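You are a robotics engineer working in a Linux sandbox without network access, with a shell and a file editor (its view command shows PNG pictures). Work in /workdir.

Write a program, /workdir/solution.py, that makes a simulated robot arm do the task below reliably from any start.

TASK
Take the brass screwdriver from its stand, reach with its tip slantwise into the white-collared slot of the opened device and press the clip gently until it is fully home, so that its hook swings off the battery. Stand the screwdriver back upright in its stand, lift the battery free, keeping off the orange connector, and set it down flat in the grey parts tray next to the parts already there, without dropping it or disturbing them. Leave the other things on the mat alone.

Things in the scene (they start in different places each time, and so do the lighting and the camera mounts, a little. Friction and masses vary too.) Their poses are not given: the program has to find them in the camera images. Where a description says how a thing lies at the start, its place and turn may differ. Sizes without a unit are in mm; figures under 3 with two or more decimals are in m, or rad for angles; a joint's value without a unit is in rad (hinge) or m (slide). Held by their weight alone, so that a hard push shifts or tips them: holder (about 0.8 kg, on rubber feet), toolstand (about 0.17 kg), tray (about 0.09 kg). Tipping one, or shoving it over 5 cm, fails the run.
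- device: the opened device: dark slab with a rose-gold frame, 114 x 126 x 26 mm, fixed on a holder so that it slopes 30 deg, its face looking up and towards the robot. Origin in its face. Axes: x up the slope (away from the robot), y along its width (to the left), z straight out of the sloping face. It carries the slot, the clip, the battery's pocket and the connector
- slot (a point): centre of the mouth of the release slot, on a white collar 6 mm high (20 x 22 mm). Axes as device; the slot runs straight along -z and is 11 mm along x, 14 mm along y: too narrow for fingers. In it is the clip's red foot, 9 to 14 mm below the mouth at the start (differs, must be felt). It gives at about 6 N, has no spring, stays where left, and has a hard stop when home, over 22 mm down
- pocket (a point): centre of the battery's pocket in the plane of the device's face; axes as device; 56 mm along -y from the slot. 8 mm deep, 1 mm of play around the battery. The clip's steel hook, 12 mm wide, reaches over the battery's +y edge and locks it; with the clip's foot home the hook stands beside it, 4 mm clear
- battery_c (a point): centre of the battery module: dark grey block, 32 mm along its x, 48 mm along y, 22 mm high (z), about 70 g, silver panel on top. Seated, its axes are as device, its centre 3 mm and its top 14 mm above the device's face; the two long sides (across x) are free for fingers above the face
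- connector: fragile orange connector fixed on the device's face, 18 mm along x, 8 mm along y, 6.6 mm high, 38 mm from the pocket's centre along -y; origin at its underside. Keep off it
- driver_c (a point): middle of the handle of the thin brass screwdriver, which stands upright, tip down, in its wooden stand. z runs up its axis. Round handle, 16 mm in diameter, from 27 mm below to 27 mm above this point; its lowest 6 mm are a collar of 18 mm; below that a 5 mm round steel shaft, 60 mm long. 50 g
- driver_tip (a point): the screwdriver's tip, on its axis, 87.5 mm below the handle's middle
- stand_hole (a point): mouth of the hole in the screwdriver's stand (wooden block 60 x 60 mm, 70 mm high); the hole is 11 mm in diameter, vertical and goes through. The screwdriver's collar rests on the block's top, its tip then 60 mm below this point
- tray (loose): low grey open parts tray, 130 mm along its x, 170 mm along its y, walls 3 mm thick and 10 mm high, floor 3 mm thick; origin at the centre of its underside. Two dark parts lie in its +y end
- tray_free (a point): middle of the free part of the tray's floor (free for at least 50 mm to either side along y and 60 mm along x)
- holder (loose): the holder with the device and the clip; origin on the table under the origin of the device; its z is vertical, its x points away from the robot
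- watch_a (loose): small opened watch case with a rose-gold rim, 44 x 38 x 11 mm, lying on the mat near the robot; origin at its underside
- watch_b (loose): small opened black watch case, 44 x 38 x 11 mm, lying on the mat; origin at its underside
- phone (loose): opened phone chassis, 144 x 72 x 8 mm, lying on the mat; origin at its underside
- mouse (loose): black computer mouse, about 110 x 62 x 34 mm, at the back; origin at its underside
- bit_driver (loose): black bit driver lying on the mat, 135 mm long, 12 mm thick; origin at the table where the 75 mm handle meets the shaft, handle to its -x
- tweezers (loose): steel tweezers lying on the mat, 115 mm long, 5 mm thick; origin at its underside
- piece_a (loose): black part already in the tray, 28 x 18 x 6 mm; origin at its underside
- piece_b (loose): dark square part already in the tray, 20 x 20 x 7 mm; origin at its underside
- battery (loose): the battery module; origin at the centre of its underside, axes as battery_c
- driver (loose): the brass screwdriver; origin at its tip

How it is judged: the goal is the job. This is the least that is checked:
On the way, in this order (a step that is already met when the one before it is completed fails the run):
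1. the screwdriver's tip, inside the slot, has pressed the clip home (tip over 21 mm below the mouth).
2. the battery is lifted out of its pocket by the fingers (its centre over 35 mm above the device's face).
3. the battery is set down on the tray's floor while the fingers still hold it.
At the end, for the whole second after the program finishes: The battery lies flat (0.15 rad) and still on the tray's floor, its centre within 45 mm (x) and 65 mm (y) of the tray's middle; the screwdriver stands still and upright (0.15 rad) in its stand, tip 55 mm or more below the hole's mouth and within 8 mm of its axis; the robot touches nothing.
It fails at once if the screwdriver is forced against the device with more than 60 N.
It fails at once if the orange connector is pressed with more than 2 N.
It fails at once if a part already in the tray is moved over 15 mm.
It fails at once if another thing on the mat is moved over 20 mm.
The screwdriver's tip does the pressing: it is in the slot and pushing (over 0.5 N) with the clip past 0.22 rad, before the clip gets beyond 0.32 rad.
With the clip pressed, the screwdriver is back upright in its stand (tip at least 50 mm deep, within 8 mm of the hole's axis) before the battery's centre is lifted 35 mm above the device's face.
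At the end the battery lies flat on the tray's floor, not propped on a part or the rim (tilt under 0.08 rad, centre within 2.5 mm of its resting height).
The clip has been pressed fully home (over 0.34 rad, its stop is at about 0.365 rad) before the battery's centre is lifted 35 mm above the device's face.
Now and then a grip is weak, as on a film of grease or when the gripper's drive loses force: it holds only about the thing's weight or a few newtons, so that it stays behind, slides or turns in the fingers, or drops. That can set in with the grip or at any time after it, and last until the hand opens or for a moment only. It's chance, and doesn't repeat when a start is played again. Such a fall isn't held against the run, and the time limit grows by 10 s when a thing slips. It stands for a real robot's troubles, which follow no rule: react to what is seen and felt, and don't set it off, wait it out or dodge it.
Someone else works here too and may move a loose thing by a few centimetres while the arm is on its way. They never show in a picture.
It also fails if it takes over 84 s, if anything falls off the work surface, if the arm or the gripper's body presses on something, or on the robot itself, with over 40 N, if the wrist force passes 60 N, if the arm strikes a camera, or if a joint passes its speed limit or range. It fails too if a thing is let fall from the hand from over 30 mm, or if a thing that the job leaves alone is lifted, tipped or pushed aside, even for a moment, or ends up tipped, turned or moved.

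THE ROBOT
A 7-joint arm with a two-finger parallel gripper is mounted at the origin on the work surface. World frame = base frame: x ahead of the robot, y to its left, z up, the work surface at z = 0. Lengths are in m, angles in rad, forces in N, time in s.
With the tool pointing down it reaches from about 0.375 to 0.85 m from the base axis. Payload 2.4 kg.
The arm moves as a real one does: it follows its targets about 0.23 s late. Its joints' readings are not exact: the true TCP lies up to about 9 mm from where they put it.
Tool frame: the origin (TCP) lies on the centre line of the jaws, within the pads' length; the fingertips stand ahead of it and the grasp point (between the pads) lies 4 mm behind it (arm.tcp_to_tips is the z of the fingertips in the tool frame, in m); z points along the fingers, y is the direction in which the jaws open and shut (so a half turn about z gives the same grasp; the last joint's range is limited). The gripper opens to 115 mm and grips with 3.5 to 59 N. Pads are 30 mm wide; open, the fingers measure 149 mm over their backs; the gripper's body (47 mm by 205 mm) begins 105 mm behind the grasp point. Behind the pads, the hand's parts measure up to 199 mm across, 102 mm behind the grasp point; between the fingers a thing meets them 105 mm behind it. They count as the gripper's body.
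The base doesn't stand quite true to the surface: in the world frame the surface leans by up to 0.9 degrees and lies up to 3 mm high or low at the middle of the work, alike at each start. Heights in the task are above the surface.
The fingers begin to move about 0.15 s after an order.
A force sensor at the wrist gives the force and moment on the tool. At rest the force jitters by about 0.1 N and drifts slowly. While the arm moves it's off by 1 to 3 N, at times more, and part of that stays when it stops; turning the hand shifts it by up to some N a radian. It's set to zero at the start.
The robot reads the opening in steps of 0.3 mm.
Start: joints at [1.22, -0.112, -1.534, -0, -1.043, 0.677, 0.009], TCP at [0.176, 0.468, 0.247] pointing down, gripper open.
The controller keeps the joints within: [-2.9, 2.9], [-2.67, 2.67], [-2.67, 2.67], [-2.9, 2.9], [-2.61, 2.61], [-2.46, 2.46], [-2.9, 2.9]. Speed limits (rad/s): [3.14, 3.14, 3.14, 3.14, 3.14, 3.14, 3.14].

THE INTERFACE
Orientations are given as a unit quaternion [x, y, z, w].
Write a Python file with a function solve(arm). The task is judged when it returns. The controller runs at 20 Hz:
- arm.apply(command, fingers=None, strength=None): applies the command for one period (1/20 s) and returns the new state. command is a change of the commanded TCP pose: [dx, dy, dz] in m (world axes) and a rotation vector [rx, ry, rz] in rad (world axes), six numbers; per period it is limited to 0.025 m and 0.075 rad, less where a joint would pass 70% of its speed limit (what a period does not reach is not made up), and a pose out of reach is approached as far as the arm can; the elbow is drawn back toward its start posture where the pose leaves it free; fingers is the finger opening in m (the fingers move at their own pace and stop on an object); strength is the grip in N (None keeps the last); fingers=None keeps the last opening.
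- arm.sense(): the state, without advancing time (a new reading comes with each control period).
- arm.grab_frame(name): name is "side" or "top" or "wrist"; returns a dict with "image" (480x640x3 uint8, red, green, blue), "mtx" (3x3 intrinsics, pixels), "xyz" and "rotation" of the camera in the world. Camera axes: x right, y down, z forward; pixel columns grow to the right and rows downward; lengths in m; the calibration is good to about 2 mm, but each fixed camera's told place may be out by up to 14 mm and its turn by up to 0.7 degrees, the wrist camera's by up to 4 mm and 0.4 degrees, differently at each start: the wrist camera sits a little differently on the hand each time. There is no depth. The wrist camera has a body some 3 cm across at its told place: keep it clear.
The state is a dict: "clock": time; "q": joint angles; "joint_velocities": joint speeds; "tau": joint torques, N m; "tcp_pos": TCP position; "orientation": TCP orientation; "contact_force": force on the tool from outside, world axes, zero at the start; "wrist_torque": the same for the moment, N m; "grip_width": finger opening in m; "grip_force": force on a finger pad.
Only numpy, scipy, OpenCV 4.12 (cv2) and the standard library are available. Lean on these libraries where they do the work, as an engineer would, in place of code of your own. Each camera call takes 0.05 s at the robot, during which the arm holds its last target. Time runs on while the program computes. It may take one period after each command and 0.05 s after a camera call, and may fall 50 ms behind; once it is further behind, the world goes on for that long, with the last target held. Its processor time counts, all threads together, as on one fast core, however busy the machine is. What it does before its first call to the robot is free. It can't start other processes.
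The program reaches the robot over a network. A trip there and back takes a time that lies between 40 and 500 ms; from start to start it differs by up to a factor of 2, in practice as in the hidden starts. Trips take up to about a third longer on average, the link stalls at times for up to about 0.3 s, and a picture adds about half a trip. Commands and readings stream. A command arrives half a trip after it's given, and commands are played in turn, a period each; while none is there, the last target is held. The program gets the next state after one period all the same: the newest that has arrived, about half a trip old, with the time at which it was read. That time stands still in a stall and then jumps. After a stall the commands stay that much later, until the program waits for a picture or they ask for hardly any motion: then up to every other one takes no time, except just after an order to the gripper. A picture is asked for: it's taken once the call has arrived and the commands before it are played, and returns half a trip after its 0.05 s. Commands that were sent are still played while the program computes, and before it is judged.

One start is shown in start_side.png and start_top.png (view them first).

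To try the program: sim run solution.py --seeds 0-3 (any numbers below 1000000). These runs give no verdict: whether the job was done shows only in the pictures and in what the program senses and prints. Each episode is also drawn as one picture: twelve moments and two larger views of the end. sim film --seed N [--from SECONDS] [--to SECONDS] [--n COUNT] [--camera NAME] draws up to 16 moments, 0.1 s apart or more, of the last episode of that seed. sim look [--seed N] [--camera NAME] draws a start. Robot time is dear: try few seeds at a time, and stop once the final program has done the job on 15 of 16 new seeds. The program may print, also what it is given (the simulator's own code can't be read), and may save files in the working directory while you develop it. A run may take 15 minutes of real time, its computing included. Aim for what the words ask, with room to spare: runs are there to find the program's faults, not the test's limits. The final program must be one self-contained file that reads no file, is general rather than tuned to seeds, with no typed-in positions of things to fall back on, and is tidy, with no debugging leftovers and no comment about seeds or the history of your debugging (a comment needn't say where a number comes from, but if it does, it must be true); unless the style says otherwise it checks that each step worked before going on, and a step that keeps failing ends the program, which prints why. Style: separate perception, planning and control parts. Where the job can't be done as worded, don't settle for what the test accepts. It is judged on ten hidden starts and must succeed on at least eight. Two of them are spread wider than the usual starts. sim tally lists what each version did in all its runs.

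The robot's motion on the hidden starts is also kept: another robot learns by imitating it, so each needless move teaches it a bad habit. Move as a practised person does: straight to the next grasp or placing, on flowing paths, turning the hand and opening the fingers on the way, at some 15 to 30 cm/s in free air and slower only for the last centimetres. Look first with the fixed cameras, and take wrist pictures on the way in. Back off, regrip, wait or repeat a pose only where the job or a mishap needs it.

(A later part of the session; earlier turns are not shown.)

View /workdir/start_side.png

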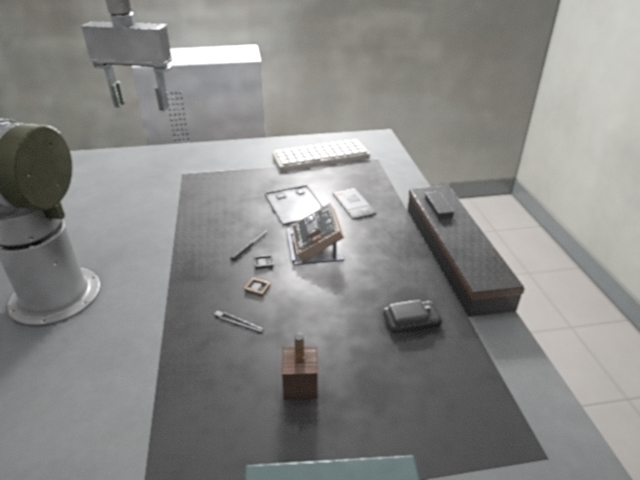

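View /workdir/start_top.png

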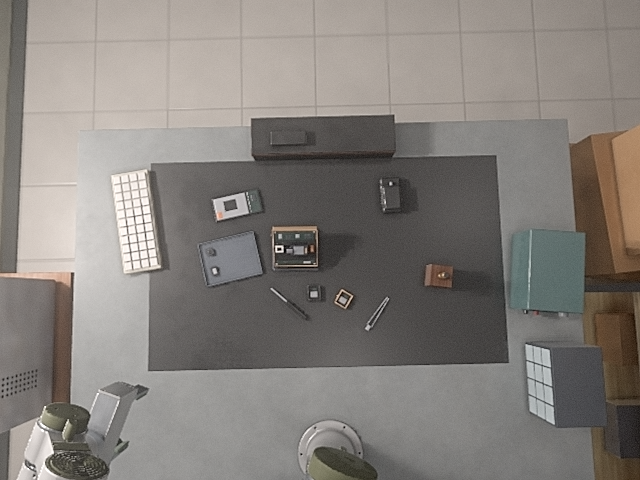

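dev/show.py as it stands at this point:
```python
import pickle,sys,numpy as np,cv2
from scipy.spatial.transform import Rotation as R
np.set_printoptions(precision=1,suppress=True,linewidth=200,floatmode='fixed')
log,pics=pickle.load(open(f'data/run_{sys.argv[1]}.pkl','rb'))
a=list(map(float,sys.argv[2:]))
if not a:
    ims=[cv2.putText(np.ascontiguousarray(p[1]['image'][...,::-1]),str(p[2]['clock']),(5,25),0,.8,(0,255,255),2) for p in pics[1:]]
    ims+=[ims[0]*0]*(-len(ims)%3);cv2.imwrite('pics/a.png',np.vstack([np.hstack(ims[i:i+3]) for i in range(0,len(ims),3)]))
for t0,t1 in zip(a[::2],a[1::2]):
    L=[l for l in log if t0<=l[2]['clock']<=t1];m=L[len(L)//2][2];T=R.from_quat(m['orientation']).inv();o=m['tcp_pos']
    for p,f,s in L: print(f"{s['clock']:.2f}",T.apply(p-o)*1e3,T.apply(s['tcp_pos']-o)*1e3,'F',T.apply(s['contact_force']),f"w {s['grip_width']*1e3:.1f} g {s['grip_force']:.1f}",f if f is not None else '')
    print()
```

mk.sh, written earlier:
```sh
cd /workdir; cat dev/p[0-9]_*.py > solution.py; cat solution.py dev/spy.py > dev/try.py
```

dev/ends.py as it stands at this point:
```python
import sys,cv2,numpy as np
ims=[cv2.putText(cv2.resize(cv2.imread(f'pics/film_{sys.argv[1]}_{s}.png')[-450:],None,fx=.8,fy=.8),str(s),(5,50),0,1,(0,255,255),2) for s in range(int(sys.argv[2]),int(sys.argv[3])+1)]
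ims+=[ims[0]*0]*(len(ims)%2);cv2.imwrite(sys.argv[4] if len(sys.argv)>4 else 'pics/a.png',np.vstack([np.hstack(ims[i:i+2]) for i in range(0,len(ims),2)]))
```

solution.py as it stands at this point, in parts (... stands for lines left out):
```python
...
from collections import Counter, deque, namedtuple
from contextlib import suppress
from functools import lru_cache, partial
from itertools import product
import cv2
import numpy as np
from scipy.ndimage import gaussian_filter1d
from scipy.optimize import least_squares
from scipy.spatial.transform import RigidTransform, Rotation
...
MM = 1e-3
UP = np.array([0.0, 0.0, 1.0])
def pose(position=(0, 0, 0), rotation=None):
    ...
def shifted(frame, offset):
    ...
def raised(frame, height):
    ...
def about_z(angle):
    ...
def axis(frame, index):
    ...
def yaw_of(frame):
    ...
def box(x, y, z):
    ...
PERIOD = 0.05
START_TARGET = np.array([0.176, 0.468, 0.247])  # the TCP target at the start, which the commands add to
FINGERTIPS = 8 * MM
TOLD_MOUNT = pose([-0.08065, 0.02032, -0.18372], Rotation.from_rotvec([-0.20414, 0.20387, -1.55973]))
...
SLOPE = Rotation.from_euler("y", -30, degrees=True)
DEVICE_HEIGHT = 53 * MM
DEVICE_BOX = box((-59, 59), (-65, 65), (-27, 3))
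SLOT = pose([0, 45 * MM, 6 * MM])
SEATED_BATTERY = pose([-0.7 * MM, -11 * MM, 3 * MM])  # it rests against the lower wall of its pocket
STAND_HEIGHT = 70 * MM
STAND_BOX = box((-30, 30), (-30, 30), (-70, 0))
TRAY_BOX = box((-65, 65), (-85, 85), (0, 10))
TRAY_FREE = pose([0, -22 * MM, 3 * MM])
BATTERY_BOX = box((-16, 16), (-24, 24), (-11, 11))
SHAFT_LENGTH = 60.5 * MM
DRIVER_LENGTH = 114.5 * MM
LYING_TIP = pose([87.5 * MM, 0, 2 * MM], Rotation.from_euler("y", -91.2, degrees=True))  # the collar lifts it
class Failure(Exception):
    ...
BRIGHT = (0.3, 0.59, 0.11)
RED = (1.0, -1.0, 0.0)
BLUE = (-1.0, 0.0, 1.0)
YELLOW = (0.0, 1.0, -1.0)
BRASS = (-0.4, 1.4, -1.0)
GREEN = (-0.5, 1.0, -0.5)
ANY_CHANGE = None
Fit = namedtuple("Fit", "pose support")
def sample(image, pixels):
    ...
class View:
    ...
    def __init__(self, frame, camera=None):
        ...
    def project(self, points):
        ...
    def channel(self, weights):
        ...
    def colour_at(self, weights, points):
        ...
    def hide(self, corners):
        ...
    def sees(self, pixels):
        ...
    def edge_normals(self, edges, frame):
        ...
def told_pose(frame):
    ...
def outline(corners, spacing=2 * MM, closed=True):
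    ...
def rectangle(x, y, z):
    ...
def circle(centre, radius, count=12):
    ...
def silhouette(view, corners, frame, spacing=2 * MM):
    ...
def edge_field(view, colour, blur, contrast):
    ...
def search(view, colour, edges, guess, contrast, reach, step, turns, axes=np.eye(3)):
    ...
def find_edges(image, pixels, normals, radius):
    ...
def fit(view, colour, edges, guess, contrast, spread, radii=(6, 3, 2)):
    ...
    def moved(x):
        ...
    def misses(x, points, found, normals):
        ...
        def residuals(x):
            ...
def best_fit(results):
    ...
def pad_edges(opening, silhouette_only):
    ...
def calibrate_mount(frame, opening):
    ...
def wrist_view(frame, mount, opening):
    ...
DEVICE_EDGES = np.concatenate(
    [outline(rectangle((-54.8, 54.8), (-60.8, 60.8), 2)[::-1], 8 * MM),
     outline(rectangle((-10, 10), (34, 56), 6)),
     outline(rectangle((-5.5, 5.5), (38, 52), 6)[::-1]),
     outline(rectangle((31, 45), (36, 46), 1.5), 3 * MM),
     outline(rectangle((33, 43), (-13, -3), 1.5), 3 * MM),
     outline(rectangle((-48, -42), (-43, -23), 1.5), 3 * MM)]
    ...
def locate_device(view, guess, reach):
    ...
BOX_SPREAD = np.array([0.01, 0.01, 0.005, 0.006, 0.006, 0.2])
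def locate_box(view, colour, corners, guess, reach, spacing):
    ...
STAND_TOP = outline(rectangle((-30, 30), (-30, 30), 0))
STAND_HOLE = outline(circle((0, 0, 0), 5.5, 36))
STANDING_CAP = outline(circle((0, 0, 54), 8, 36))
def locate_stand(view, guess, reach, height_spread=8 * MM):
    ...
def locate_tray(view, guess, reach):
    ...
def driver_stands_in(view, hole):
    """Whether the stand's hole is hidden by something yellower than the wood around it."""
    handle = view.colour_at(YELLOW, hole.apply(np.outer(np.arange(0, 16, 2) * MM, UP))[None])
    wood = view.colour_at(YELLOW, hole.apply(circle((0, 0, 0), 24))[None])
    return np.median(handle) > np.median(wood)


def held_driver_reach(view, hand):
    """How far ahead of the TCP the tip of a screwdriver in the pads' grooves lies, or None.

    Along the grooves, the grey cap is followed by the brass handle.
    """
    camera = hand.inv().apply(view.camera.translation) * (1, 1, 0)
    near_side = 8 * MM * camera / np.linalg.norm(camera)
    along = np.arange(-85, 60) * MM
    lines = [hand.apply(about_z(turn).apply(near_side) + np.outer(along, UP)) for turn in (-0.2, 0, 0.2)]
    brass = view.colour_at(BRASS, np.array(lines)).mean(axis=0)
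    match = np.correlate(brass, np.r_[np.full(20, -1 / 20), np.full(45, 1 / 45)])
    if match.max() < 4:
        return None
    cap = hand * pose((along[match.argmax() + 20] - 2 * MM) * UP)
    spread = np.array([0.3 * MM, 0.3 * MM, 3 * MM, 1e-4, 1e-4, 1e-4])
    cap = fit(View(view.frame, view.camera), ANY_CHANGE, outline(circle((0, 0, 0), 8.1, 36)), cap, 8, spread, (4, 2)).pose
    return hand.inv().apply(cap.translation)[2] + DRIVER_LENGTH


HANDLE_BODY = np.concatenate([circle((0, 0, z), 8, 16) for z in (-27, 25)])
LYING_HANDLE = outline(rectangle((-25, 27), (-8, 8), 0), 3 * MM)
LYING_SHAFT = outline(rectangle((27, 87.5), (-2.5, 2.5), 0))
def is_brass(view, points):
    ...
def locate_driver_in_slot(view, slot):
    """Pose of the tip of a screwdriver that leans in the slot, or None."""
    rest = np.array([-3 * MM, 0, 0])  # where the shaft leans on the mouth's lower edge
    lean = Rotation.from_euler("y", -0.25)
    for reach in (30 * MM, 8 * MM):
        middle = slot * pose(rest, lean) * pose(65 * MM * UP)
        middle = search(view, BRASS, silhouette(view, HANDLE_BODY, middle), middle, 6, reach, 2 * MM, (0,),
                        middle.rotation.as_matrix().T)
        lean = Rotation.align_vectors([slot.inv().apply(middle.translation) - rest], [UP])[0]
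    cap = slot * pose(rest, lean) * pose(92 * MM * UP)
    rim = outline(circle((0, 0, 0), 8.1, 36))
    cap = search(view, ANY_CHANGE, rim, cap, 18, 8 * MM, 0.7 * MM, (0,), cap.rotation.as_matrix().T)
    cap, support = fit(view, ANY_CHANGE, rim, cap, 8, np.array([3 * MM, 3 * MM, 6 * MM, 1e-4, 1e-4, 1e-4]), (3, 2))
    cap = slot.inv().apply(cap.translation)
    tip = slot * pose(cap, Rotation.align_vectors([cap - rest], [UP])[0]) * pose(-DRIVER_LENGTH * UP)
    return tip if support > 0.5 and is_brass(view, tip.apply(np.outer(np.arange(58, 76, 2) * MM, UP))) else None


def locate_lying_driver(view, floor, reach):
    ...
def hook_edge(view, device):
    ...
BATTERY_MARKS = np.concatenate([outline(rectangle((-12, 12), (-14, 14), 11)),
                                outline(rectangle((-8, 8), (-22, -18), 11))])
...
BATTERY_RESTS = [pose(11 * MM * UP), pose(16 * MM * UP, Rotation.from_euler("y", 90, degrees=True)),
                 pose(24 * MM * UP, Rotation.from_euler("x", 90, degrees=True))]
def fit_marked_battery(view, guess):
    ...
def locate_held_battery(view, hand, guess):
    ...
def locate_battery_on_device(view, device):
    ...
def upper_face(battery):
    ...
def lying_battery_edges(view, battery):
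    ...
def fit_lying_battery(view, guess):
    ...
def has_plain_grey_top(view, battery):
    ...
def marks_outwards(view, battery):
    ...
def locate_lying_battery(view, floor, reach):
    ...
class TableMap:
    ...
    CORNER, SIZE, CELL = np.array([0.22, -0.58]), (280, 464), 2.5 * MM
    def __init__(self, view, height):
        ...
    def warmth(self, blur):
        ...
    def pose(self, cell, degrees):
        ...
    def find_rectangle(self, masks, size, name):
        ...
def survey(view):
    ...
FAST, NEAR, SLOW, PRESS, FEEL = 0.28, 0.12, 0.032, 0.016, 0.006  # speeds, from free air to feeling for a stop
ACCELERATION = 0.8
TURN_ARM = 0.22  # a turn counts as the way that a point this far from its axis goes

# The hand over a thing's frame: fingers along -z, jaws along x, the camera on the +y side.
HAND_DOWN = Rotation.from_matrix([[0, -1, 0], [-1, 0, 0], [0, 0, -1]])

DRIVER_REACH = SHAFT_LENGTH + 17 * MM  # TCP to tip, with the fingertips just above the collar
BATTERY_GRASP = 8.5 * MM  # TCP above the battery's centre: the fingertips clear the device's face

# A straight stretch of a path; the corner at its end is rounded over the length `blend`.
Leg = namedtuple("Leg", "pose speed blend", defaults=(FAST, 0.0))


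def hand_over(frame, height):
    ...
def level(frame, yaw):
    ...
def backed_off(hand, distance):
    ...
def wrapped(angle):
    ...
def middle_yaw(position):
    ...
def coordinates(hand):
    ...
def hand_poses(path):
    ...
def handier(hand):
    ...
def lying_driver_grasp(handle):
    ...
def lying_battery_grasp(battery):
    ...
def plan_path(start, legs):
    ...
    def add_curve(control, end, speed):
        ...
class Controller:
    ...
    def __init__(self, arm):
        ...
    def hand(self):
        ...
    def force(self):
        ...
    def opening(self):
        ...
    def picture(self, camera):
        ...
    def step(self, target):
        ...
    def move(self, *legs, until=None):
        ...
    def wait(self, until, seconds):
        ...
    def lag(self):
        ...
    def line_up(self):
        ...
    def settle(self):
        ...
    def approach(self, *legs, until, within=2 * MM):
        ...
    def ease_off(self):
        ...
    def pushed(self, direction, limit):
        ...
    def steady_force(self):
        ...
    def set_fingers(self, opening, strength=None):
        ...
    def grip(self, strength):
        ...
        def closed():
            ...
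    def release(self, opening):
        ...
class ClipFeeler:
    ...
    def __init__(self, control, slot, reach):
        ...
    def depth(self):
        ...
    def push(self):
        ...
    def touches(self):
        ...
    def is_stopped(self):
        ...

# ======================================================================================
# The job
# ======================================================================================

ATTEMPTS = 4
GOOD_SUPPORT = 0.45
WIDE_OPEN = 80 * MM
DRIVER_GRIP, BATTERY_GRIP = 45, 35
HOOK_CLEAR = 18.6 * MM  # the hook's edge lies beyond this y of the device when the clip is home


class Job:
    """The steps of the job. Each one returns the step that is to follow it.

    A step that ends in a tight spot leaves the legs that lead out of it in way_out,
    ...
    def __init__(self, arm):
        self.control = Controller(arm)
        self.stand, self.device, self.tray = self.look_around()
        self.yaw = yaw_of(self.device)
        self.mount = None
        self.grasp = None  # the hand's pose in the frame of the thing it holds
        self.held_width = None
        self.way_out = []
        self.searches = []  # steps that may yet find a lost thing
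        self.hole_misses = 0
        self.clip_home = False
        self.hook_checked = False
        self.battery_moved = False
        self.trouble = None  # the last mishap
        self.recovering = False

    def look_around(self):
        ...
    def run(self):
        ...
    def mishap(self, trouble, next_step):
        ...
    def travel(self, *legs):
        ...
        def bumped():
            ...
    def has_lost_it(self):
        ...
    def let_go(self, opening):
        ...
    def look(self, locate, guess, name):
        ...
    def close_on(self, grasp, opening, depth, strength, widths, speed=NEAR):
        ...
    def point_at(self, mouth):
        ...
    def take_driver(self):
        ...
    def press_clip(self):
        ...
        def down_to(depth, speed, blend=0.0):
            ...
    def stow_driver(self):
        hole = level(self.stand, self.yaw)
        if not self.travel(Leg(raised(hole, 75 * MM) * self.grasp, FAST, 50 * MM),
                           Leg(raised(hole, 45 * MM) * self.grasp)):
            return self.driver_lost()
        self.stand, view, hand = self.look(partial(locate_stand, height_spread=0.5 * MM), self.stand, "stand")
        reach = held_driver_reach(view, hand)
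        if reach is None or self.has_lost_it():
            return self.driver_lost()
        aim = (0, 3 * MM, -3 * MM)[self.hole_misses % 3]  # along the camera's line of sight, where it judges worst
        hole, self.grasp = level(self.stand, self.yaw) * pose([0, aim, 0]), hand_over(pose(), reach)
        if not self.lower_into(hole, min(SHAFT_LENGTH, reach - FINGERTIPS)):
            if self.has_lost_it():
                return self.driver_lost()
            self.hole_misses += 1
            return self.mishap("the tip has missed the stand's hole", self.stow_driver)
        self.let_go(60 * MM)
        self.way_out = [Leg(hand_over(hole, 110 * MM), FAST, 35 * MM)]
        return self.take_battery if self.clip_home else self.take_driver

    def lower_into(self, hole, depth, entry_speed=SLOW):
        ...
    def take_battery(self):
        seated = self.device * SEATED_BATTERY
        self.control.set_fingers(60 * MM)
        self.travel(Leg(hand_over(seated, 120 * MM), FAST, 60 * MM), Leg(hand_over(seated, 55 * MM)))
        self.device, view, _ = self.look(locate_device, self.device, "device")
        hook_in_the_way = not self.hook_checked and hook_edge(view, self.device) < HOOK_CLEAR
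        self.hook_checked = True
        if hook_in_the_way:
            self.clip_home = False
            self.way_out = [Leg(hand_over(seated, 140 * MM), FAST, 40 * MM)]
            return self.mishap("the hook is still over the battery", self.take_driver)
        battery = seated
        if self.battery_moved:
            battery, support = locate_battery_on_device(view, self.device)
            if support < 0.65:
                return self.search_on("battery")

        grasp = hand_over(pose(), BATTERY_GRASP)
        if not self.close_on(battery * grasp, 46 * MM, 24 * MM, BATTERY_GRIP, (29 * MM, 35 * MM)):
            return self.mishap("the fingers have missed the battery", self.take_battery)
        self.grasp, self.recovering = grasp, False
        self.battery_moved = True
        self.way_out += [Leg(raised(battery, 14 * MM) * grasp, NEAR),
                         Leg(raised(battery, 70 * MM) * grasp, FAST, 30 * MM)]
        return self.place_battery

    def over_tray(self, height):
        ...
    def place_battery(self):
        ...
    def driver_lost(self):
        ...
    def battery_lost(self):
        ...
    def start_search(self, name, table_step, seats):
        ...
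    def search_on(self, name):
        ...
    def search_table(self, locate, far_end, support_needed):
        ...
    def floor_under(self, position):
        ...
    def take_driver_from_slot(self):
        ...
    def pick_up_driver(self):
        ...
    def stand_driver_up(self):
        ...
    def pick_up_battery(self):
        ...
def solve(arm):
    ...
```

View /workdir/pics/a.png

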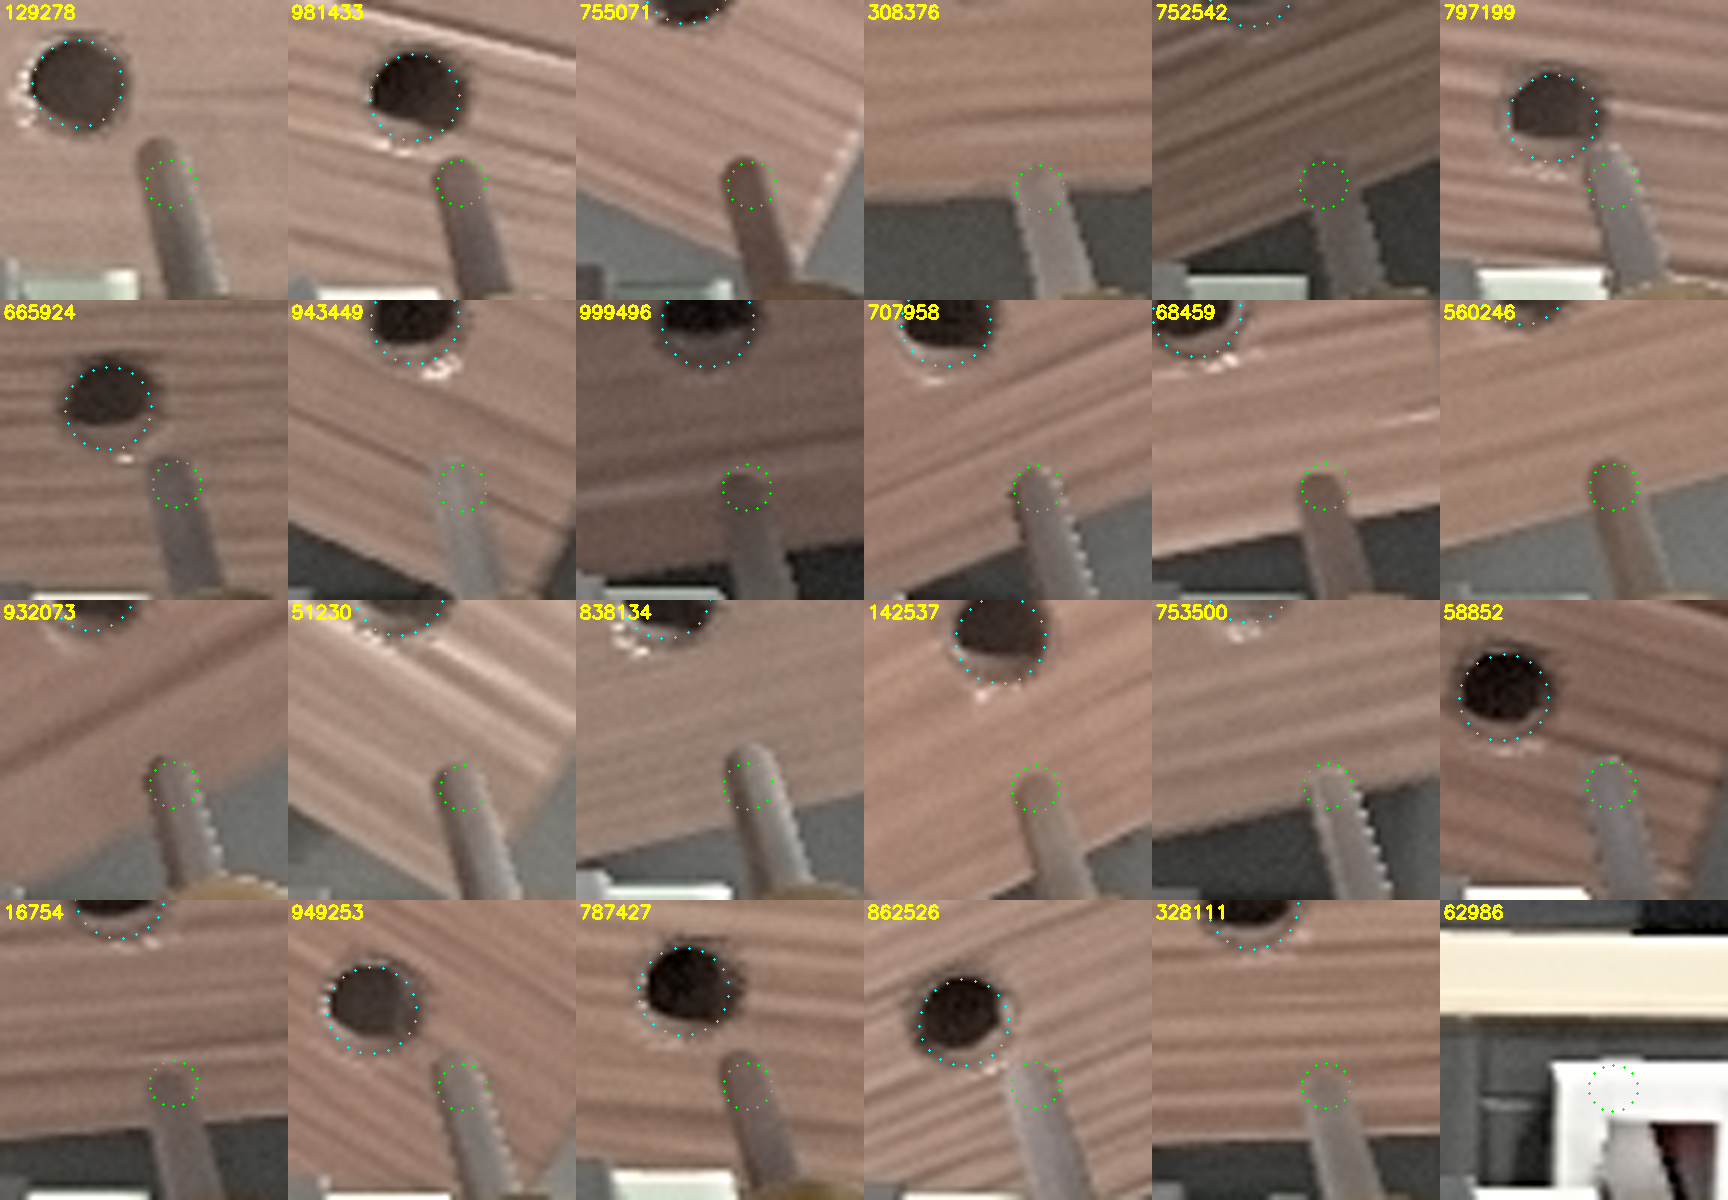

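```bash
cd /workdir && sim tally | tail -2; for s in $(seq 2000 2014); do sim film --seed $s --n 2 --camera top; done > /tmp/fl.txt; cat /tmp/fl.txt | head -3; python3 - <<'E'
import cv2,numpy as np
fs=[l.split()[-1] for l in open('/tmp/fl.txt') if 'picture' in l]
print(cv2.imread(fs[0]).shape)
E
```

```text
version 13, solution.py as it stands: 16 runs, on seeds 2000-2015; peak wrist force 31 N, highest fall 1 mm, largest shift of a thing to be left alone 2 mm
version 14, dev/try.py: 2 runs, on seeds 2006,2015; peak wrist force 52 N, highest fall 2 mm, largest shift of a thing to be left alone 0 mm
picture: /workdir/pics/part_3_2000.png
picture: /workdir/pics/part_4_2001.png
picture: /workdir/pics/part_5_2002.png
(450, 1200, 3)
```

```bash
cd /workdir && python3 - <<'E'
import cv2,numpy as np
fs=[l.split()[-1] for l in open('/tmp/fl.txt') if 'picture' in l]
t=[]
for f in fs:
    im=cv2.imread(f).astype(np.float32);a,b=im[:,:600],im[:,600:]
    g=np.median(a[150:330,140:460])/np.median(b[150:330,140:460])
    d=np.clip(128+2.5*(b*g-a),0,255).astype(np.uint8)[135:335,140:460]
    d=cv2.resize(d,None,fx=1.5,fy=1.5,interpolation=cv2.INTER_CUBIC);cv2.putText(d,f[-8:-4],(3,20),0,.7,(0,255,255),2);t.append(d)
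t+=[t[0]*0]*(-len(t)%4)
cv2.imwrite('pics/a.png',np.vstack([np.hstack(t[i:i+4]) for i in range(0,len(t),4)]))
E
```

View /workdir/pics/a.png

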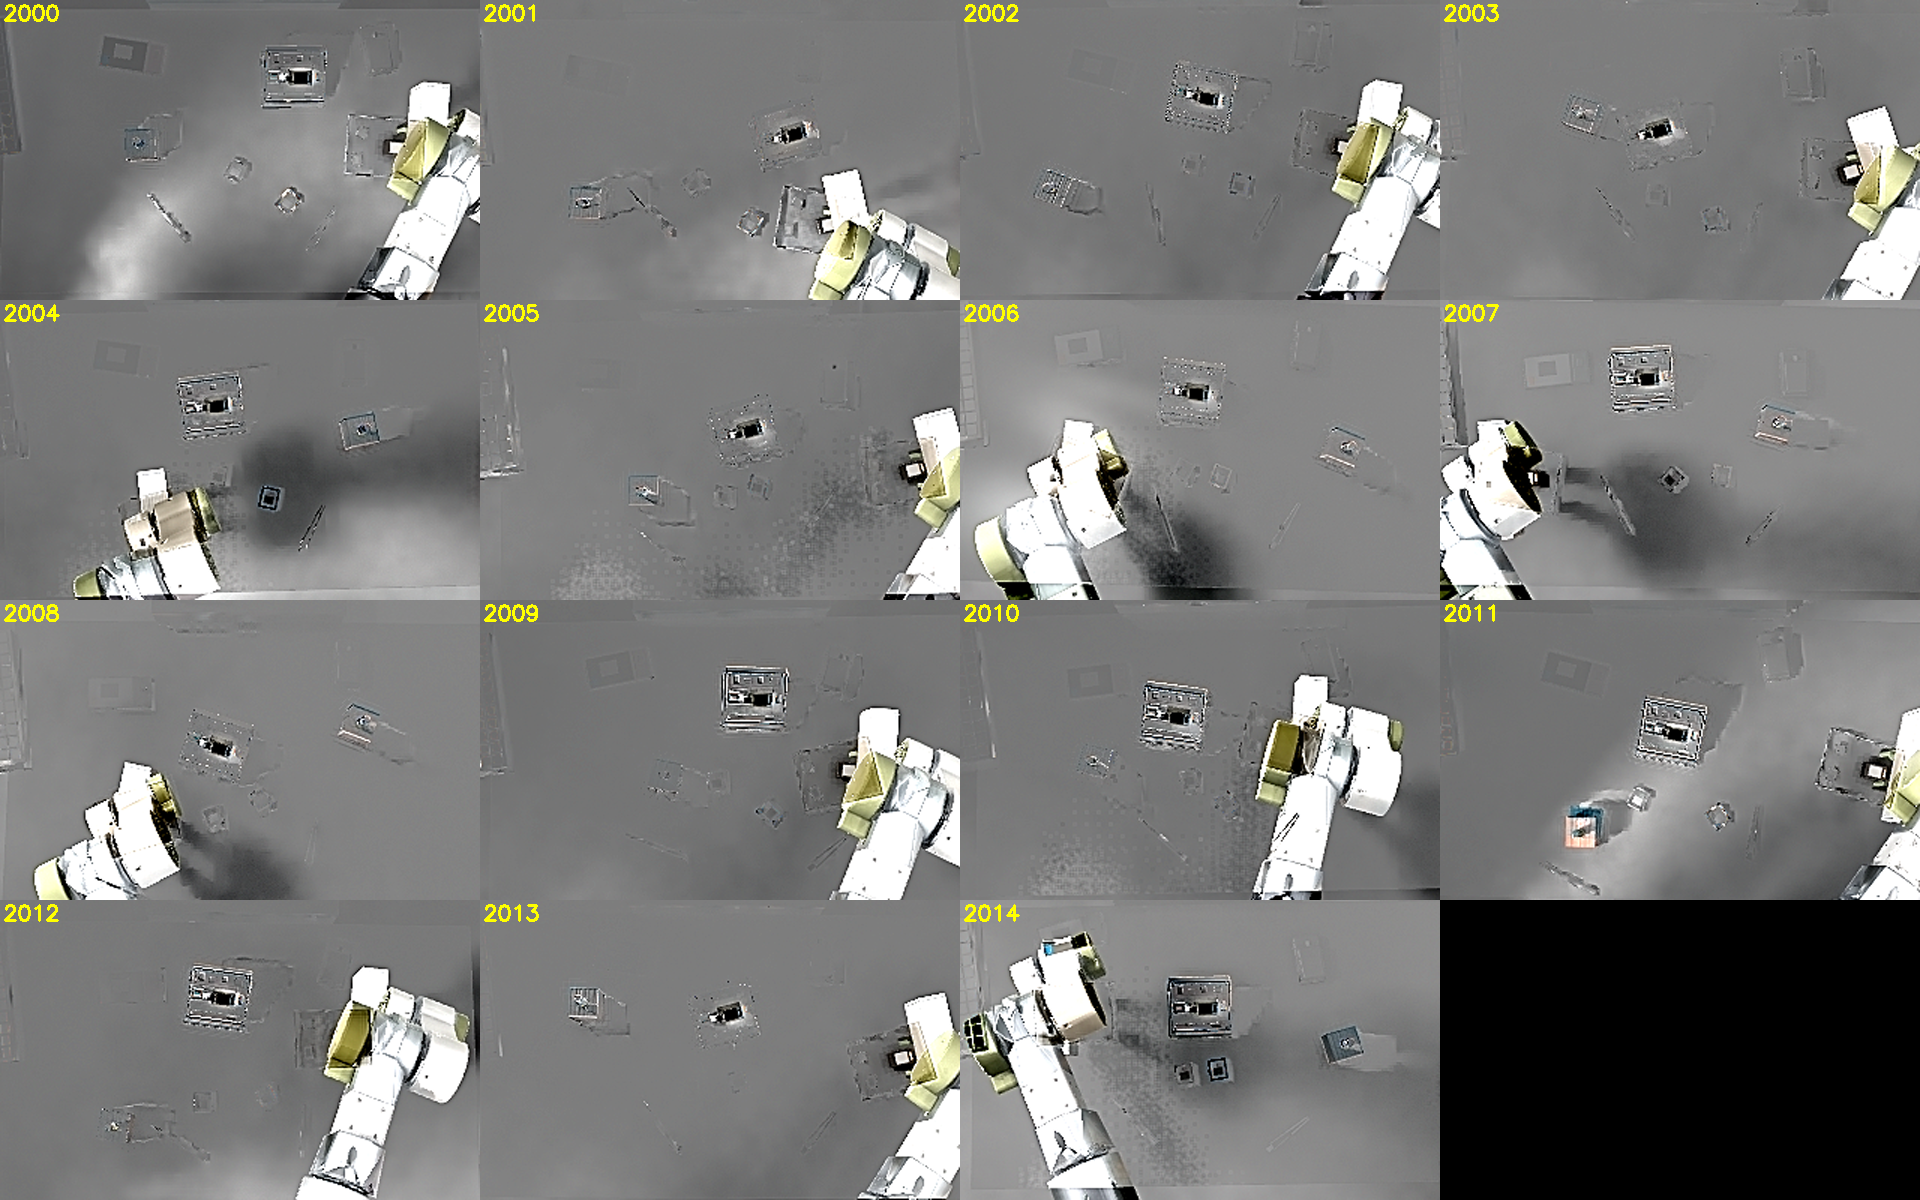

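```bash
cd /workdir && f=$(sim film --seed 2011 --from 0 --to 8 --n 12 --camera side | awk '{print $2}'); cp $f pics/b.png
python3 - <<'E'
import sys,glob,pickle,os;sys.path.insert(0,'.')
from solution import *
np.set_printoptions(precision=1,suppress=True,linewidth=200,floatmode='fixed')
for f in sorted(glob.glob('data/run_[0-9]*.pkl'),key=os.path.getmtime)[-20:-1]:
    log,pics=pickle.load(open(f,'rb'))
    i=max(k for k,l in enumerate(log) if l[1] is not None and l[1]>0)
    L=log[i-6:i+16];F=np.array([l[2]['contact_force'] for l in L]);P=np.array([l[2]['tcp_pos'] for l in L])*1e3
    F0=np.median([l[2]['contact_force'] for l in log[i-20:i-8]],0);c=(F-F0)[:,2]>2
    if c.any(): print(f[9:-4],'peak',np.abs(F-F0).max(0),'lateral while touching',np.ptp(P[c,:2],axis=0))
E
python3 dev/show.py 981433 26.3 29
```

View /workdir/pics/b.png

```text
16754 peak [ 2.3  2.1 10.7] lateral while touching [0.2 0.1]
58852 peak [ 2.3  1.8 14.3] lateral while touching [0.2 0.0]
753500 peak [ 2.6  2.6 15.6] lateral while touching [0.0 0.1]
142537 peak [ 2.5  1.3 13.6] lateral while touching [0.4 0.4]
838134 peak [ 2.2  1.7 12.9] lateral while touching [0.9 0.4]
51230 peak [ 2.6  1.3 14.7] lateral while touching [0.1 0.1]
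932073 peak [ 1.5  0.8 11.8] lateral while touching [0.9 0.6]
560246 peak [ 2.2  1.3 13.1] lateral while touching [0.1 0.0]
68459 peak [ 1.9  1.1 12.6] lateral while touching [0.2 0.1]
707958 peak [ 2.3  1.6 11.1] lateral while touching [0.0 0.0]
999496 peak [ 1.6  1.5 11.3] lateral while touching [1.0 1.0]
943449 peak [ 2.6  1.7 13.0] lateral while touching [1.4 0.9]
665924 peak [ 2.1  1.4 14.4] lateral while touching [0.5 0.3]
797199 peak [ 4.5  1.6 18.9] lateral while touching [0.1 0.1]
752542 peak [ 2.1  1.7 11.0] lateral while touching [1.0 0.5]
308376 peak [ 2.1  1.8 14.5] lateral while touching [1.2 0.8]
755071 peak [ 2.2  1.6 14.3] lateral while touching [0.6 0.2]
981433 peak [ 3.8  1.6 15.0] lateral while touching [0.3 0.1]
26.33 [-0.3 -0.4  0.8] [-0.4 -0.4 -2.2] F [ 0.0  0.5 -3.2] w 31.7 g 35.0 
26.38 [-0.3 -0.4  1.1] [-0.4 -0.6 -2.2] F [ 0.5  0.6 -4.5] w 31.7 g 35.0 
26.43 [-0.4 -0.6 -2.2] [-0.4 -0.6 -2.1] F [ 0.7  1.4 -7.1] w 31.7 g 35.0 
26.48 [-0.4 -0.6 -2.2] [-0.5 -0.6 -2.1] F [ 1.0  1.6 -9.3] w 31.7 g 35.0 0.05372
26.53 [-0.4 -0.6 -2.2] [-0.5 -0.6 -2.0] F [  0.8   2.2 -11.2] w 31.7 g 35.1 
26.58 [-0.4 -0.6 -2.2] [-0.5 -0.6 -2.0] F [  1.1   2.6 -12.9] w 31.7 g 35.1 
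26.62 [-0.4 -0.6 -2.2] [-0.5 -0.6 -2.0] F [  1.0   2.8 -13.8] w 31.7 g 35.1 
26.68 [-0.4 -0.6 -2.2] [-0.5 -0.6 -2.0] F [  1.1   2.9 -15.0] w 31.7 g 35.1 
26.73 [-0.4 -0.6 -2.2] [-0.5 -0.6 -2.0] F [  1.2   3.0 -14.8] w 31.7 g 35.1 
26.78 [-0.4 -0.6 -2.2] [-0.5 -0.7 -2.0] F [ 1.5  3.6 -8.7] w 32.0 g 9.5 
26.82 [-0.4 -0.6 -2.2] [-1.3 -1.7 -0.8] F [-1.6 -1.5 -0.2] w 34.6 g 0.0 
26.88 [-0.4 -0.6 -3.1] [0.0 0.0 0.0] F [1.7 0.9 1.1] w 40.3 g 0.0 
26.93 [-0.4 -0.6 -5.8] [-0.9 -1.2 -0.7] F [ 0.4 -0.2 -0.1] w 45.2 g 0.0 
26.98 [ -0.4  -0.6 -10.3] [-1.4 -2.0 -1.3] F [ 0.6 -0.5 -1.1] w 51.0 g 0.0 
27.03 [ -0.4  -0.6 -16.7] [-0.7 -0.9 -0.5] F [ 0.9 -0.3 -0.1] w 52.8 g 0.0 
27.05 [ -0.4  -0.6 -24.9] [-0.6 -0.8 -0.2] F [ 0.8 -0.2  0.6] w 53.0 g 0.0 
27.13 [ -0.4  -0.5 -34.4] [-1.0 -1.4 -0.9] F [-0.2 -0.6 -0.8] w 53.6 g 0.0 
27.17 [ -0.4  -0.5 -42.6] [-1.4 -2.0 -1.2] F [-0.8 -1.9 -0.7] w 53.6 g 0.0 
27.23 [ -0.4  -0.5 -49.0] [-0.3 -0.3 -0.5] F [ 0.3 -0.8  0.6] w 53.8 g 0.0 
27.29 [ -0.4  -0.5 -53.5] [ 1.3  2.1 -0.7] F [ 0.4 -0.6  1.8] w 53.8 g 0.0 
27.34 [ -0.4  -0.5 -56.2] [ 2.4  3.6 -3.5] F [1.5 0.7 1.7] w 53.8 g 0.0 
27.38 [ -0.4  -0.5 -57.2] [ 2.1  3.3 -8.0] F [0.1 0.9 1.3] w 53.8 g 0.0
```

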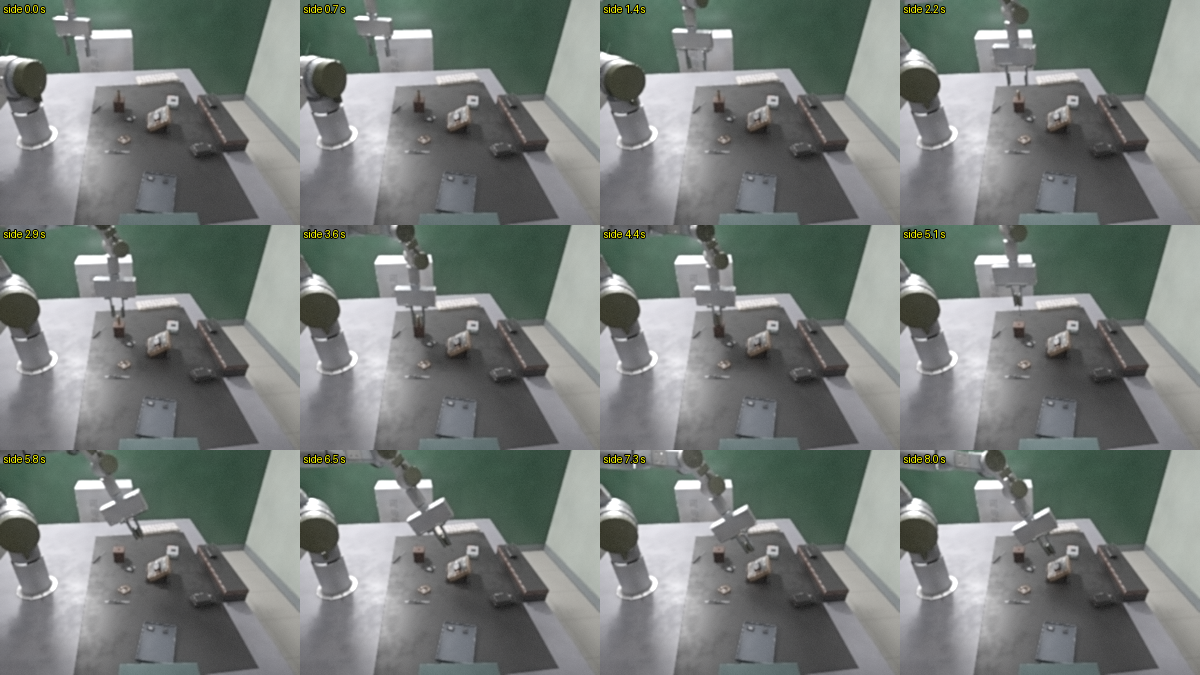

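```bash
cd /workdir && f=$(sim film --seed 2011 --from 10.5 --to 18.5 --n 16 --camera side | awk '{print $2}'); g=$(sim film --seed 2011 --from 10.5 --to 18.5 --n 16 --camera wrist | awk '{print $2}'); cp $g pics/a.png; python3 - $f <<'E'
import cv2,sys,numpy as np
im=cv2.imread(sys.argv[1])
t=[cv2.resize(im[r*225+40:r*225+130,c*300+75:c*300+185],None,fx=3,fy=3,interpolation=cv2.INTER_CUBIC) for r in range(4) for c in range(4)]
for i,x in enumerate(t): cv2.line(x,(131,225),(131,269),(0,255,255),1);cv2.putText(x,f'{10.5+i*8/15:.1f}',(3,18),0,.6,(0,255,255),2)
cv2.imwrite('pics/b.png',np.vstack([np.hstack(t[i:i+4]) for i in range(0,16,4)]))
E
```

View /workdir/pics/b.png

View /workdir/pics/a.png

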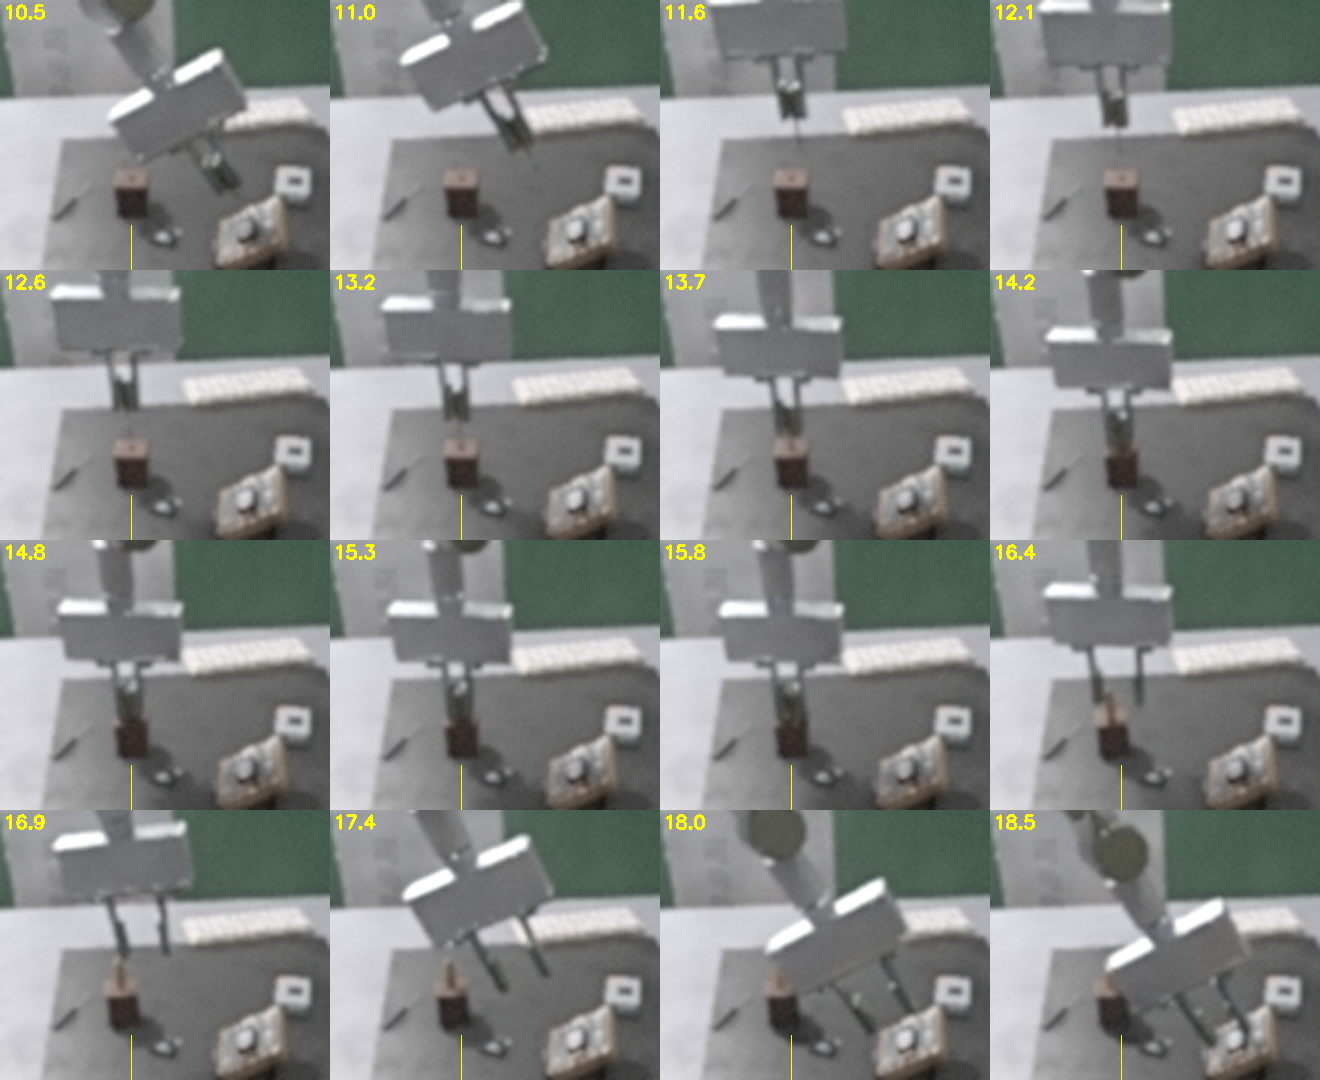

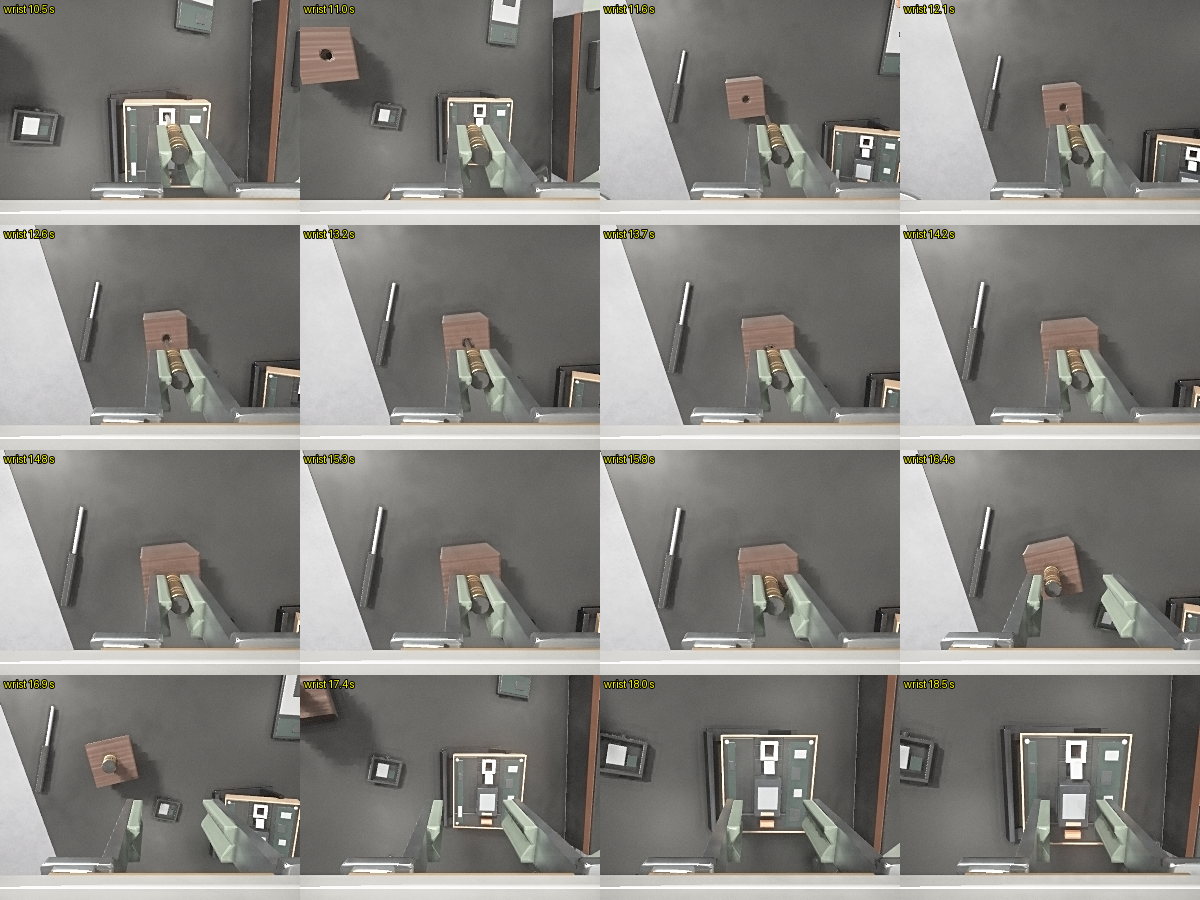

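```bash
cd /workdir && python3 - <<'E'
def sub(f,*pairs):
    s=open(f).read()
    for a,b in pairs:
        assert s.count(a)==1,a
        s=s.replace(a,b)
    open(f,'w').write(s)
sub('dev/p5_job.py',
("WIDE_OPEN = 80 * MM\n","WIDE_OPEN = 80 * MM\nBATTERY_OPEN = 58 * MM  # leaves room for the arm's sideways sway as it comes down slantwise\n"),
("(0, 3 * MM, -3 * MM)[self","(0, -3 * MM, 3 * MM)[self"),
("""        self.let_go(60 * MM)
""","""        if reach - FINGERTIPS < SHAFT_LENGTH + 3 * MM:  # fingertips that rest on the stand would drag it as they open
            self.control.move(Leg(backed_off(self.control.target, 3 * MM), SLOW))
            self.control.settle()
        self.let_go(BATTERY_OPEN)
"""),
("        self.control.set_fingers(60 * MM)\n","        self.control.set_fingers(WIDE_OPEN if self.battery_touched else BATTERY_OPEN)\n"),
("self.battery_moved = False","self.battery_touched = False"),
("if self.battery_moved:","if self.battery_touched:"),
("""        grasp = hand_over(pose(), BATTERY_GRASP)
        if not self.close_on(battery * grasp, 46 * MM, 24 * MM, BATTERY_GRIP, (29 * MM, 35 * MM)):
""","""        self.battery_touched = True
        grasp, speed = hand_over(pose(), BATTERY_GRASP), SLOW if self.recovering else NEAR
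        if not self.close_on(battery * grasp, BATTERY_OPEN, 24 * MM, BATTERY_GRIP, (29 * MM, 36 * MM), speed):
"""),
("        self.battery_moved = True\n",""))
sub('dev/p3_plan.py',("BATTERY_GRASP = 8.5 * MM","BATTERY_GRASP = 9 * MM"))
sub('dev/p2_things.py',
("""    cap = fit(View(view.frame, view.camera), ANY_CHANGE, outline(circle((0, 0, 0), 8.1, 36)), cap, 8, spread, (4, 2)).pose""",
 """    cap = fit(View(view.frame, view.camera), ANY_CHANGE, CAP_RIM, cap, 8, spread, (4, 2)).pose"""),
("def held_driver_reach(","CAP_RIM = outline(circle((0, 0, 0), 8.1, 36))\n\n\ndef held_driver_reach("),
("    rim = outline(circle((0, 0, 0), 8.1, 36))\n",""),
("search(view, ANY_CHANGE, rim,","search(view, ANY_CHANGE, CAP_RIM,"),
("fit(view, ANY_CHANGE, rim,","fit(view, ANY_CHANGE, CAP_RIM,"))
E
sh dev/mk.sh; awk 'length>120' solution.py
cat > dev/askew.py <<'E'
import sys,glob,pickle,os;sys.path.insert(0,'.')
from solution import *
log,pics=pickle.load(open('data/run_129278.pkl','rb'))
st,dv,tr=survey(View(pics[0][1]));mount=calibrate_mount(pics[1][1],pics[1][2]['grip_width']).pose;ims=[]
for p in pics[4:]:
    v,h=wrist_view(p[1],mount,p[2]['grip_width']);dv=locate_device(v,dv,.06).pose
    b,s=locate_battery_on_device(v,dv);r=(dv*SEATED_BATTERY).inv()*b
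    print((r.translation*1e3).round(1),r.rotation.as_rotvec(degrees=True).round(1),round(s,2))
    im=cv2.resize(p[1]['image'][190:350,240:400,::-1],None,fx=3,fy=3,interpolation=cv2.INTER_CUBIC)
    for q in v.project(b.apply(np.concatenate([BATTERY_MARKS,silhouette(v,BATTERY_BOX,b)])[:,0])): cv2.circle(im,tuple(np.int32((q-(240,190)+.5)*3)),1,(0,255,0),-1)
    ims.append(im)
cv2.imwrite('pics/a.png',np.hstack(ims))
E
python3 dev/askew.py
python3 - <<'E'
import sys,glob,pickle,os;sys.path.insert(0,'.')
from solution import *
np.set_printoptions(precision=1,suppress=True,linewidth=200,floatmode='fixed')
for f in sorted(glob.glob('data/run_[0-9]*.pkl'),key=os.path.getmtime)[-20:]:
    log,pics=pickle.load(open(f,'rb'));out=[]
    if len(pics)<5: continue
    for k in (2,3):
        j=pics[k][3];ref=log[j+30];T=Rotation.from_quat(ref[2]['orientation']).inv()
        z0=T.apply(log[j-1][0]-ref[0])[2]*1e3+45
        d=np.array([T.apply(m[2]['tcp_pos']-ref[0]) for m in log[j:j+45]])*1e3
        s=abs(d[:,2]-z0)<3
        out.append(np.abs(d[s,:2]).max(0) if s.any() else None)
    print(f[9:-4],'slot',out[0],'hole',out[1])
E
```

View /workdir/pics/a.png

```text
[0. 0. 0.] [0. 0. 0.] 0.92
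[-2.3 -1.2  4.7] [-0.4 -1.3  0.5] 0.64
[-38.1  -1.1   8.4] [-0.6 -0.1  0.5] 0.91
[-38.2  -1.6   7.3] [-1.   1.1 -0.2] 0.89
949253 slot [0.2 0.2] hole [1.7 1.8]
16754 slot [2.1 0.3] hole [0.2 0.3]
58852 slot [1.4 1.8] hole [0.3 0.2]
753500 slot [1.4 2.2] hole [0.2 0.2]
142537 slot [0.7 1.2] hole [0.1 0.2]
838134 slot [1.8 0.6] hole [0.3 0.3]
51230 slot [0.1 1.3] hole [0.1 0.3]
932073 slot [1.3 2.1] hole [0.3 0.4]
560246 slot [0.1 0.2] hole [0.1 0.3]
68459 slot [0.3 0.5] hole [1.3 0.4]
707958 slot [0.3 0.2] hole [0.3 0.6]
999496 slot [0.2 0.1] hole [0.4 0.3]
943449 slot [0.7 1.8] hole [0.0 0.4]
665924 slot [0.2 0.2] hole [0.2 0.4]
797199 slot [0.2 0.3] hole [0.6 0.1]
752542 slot [0.2 0.5] hole [0.3 0.3]
308376 slot [0.9 2.6] hole [0.2 0.3]
755071 slot [0.7 1.5] hole [0.1 0.3]
981433 slot [0.6 0.2] hole [0.2 0.5]
129278 slot [0.3 1.7] hole [0.7 0.2]
```

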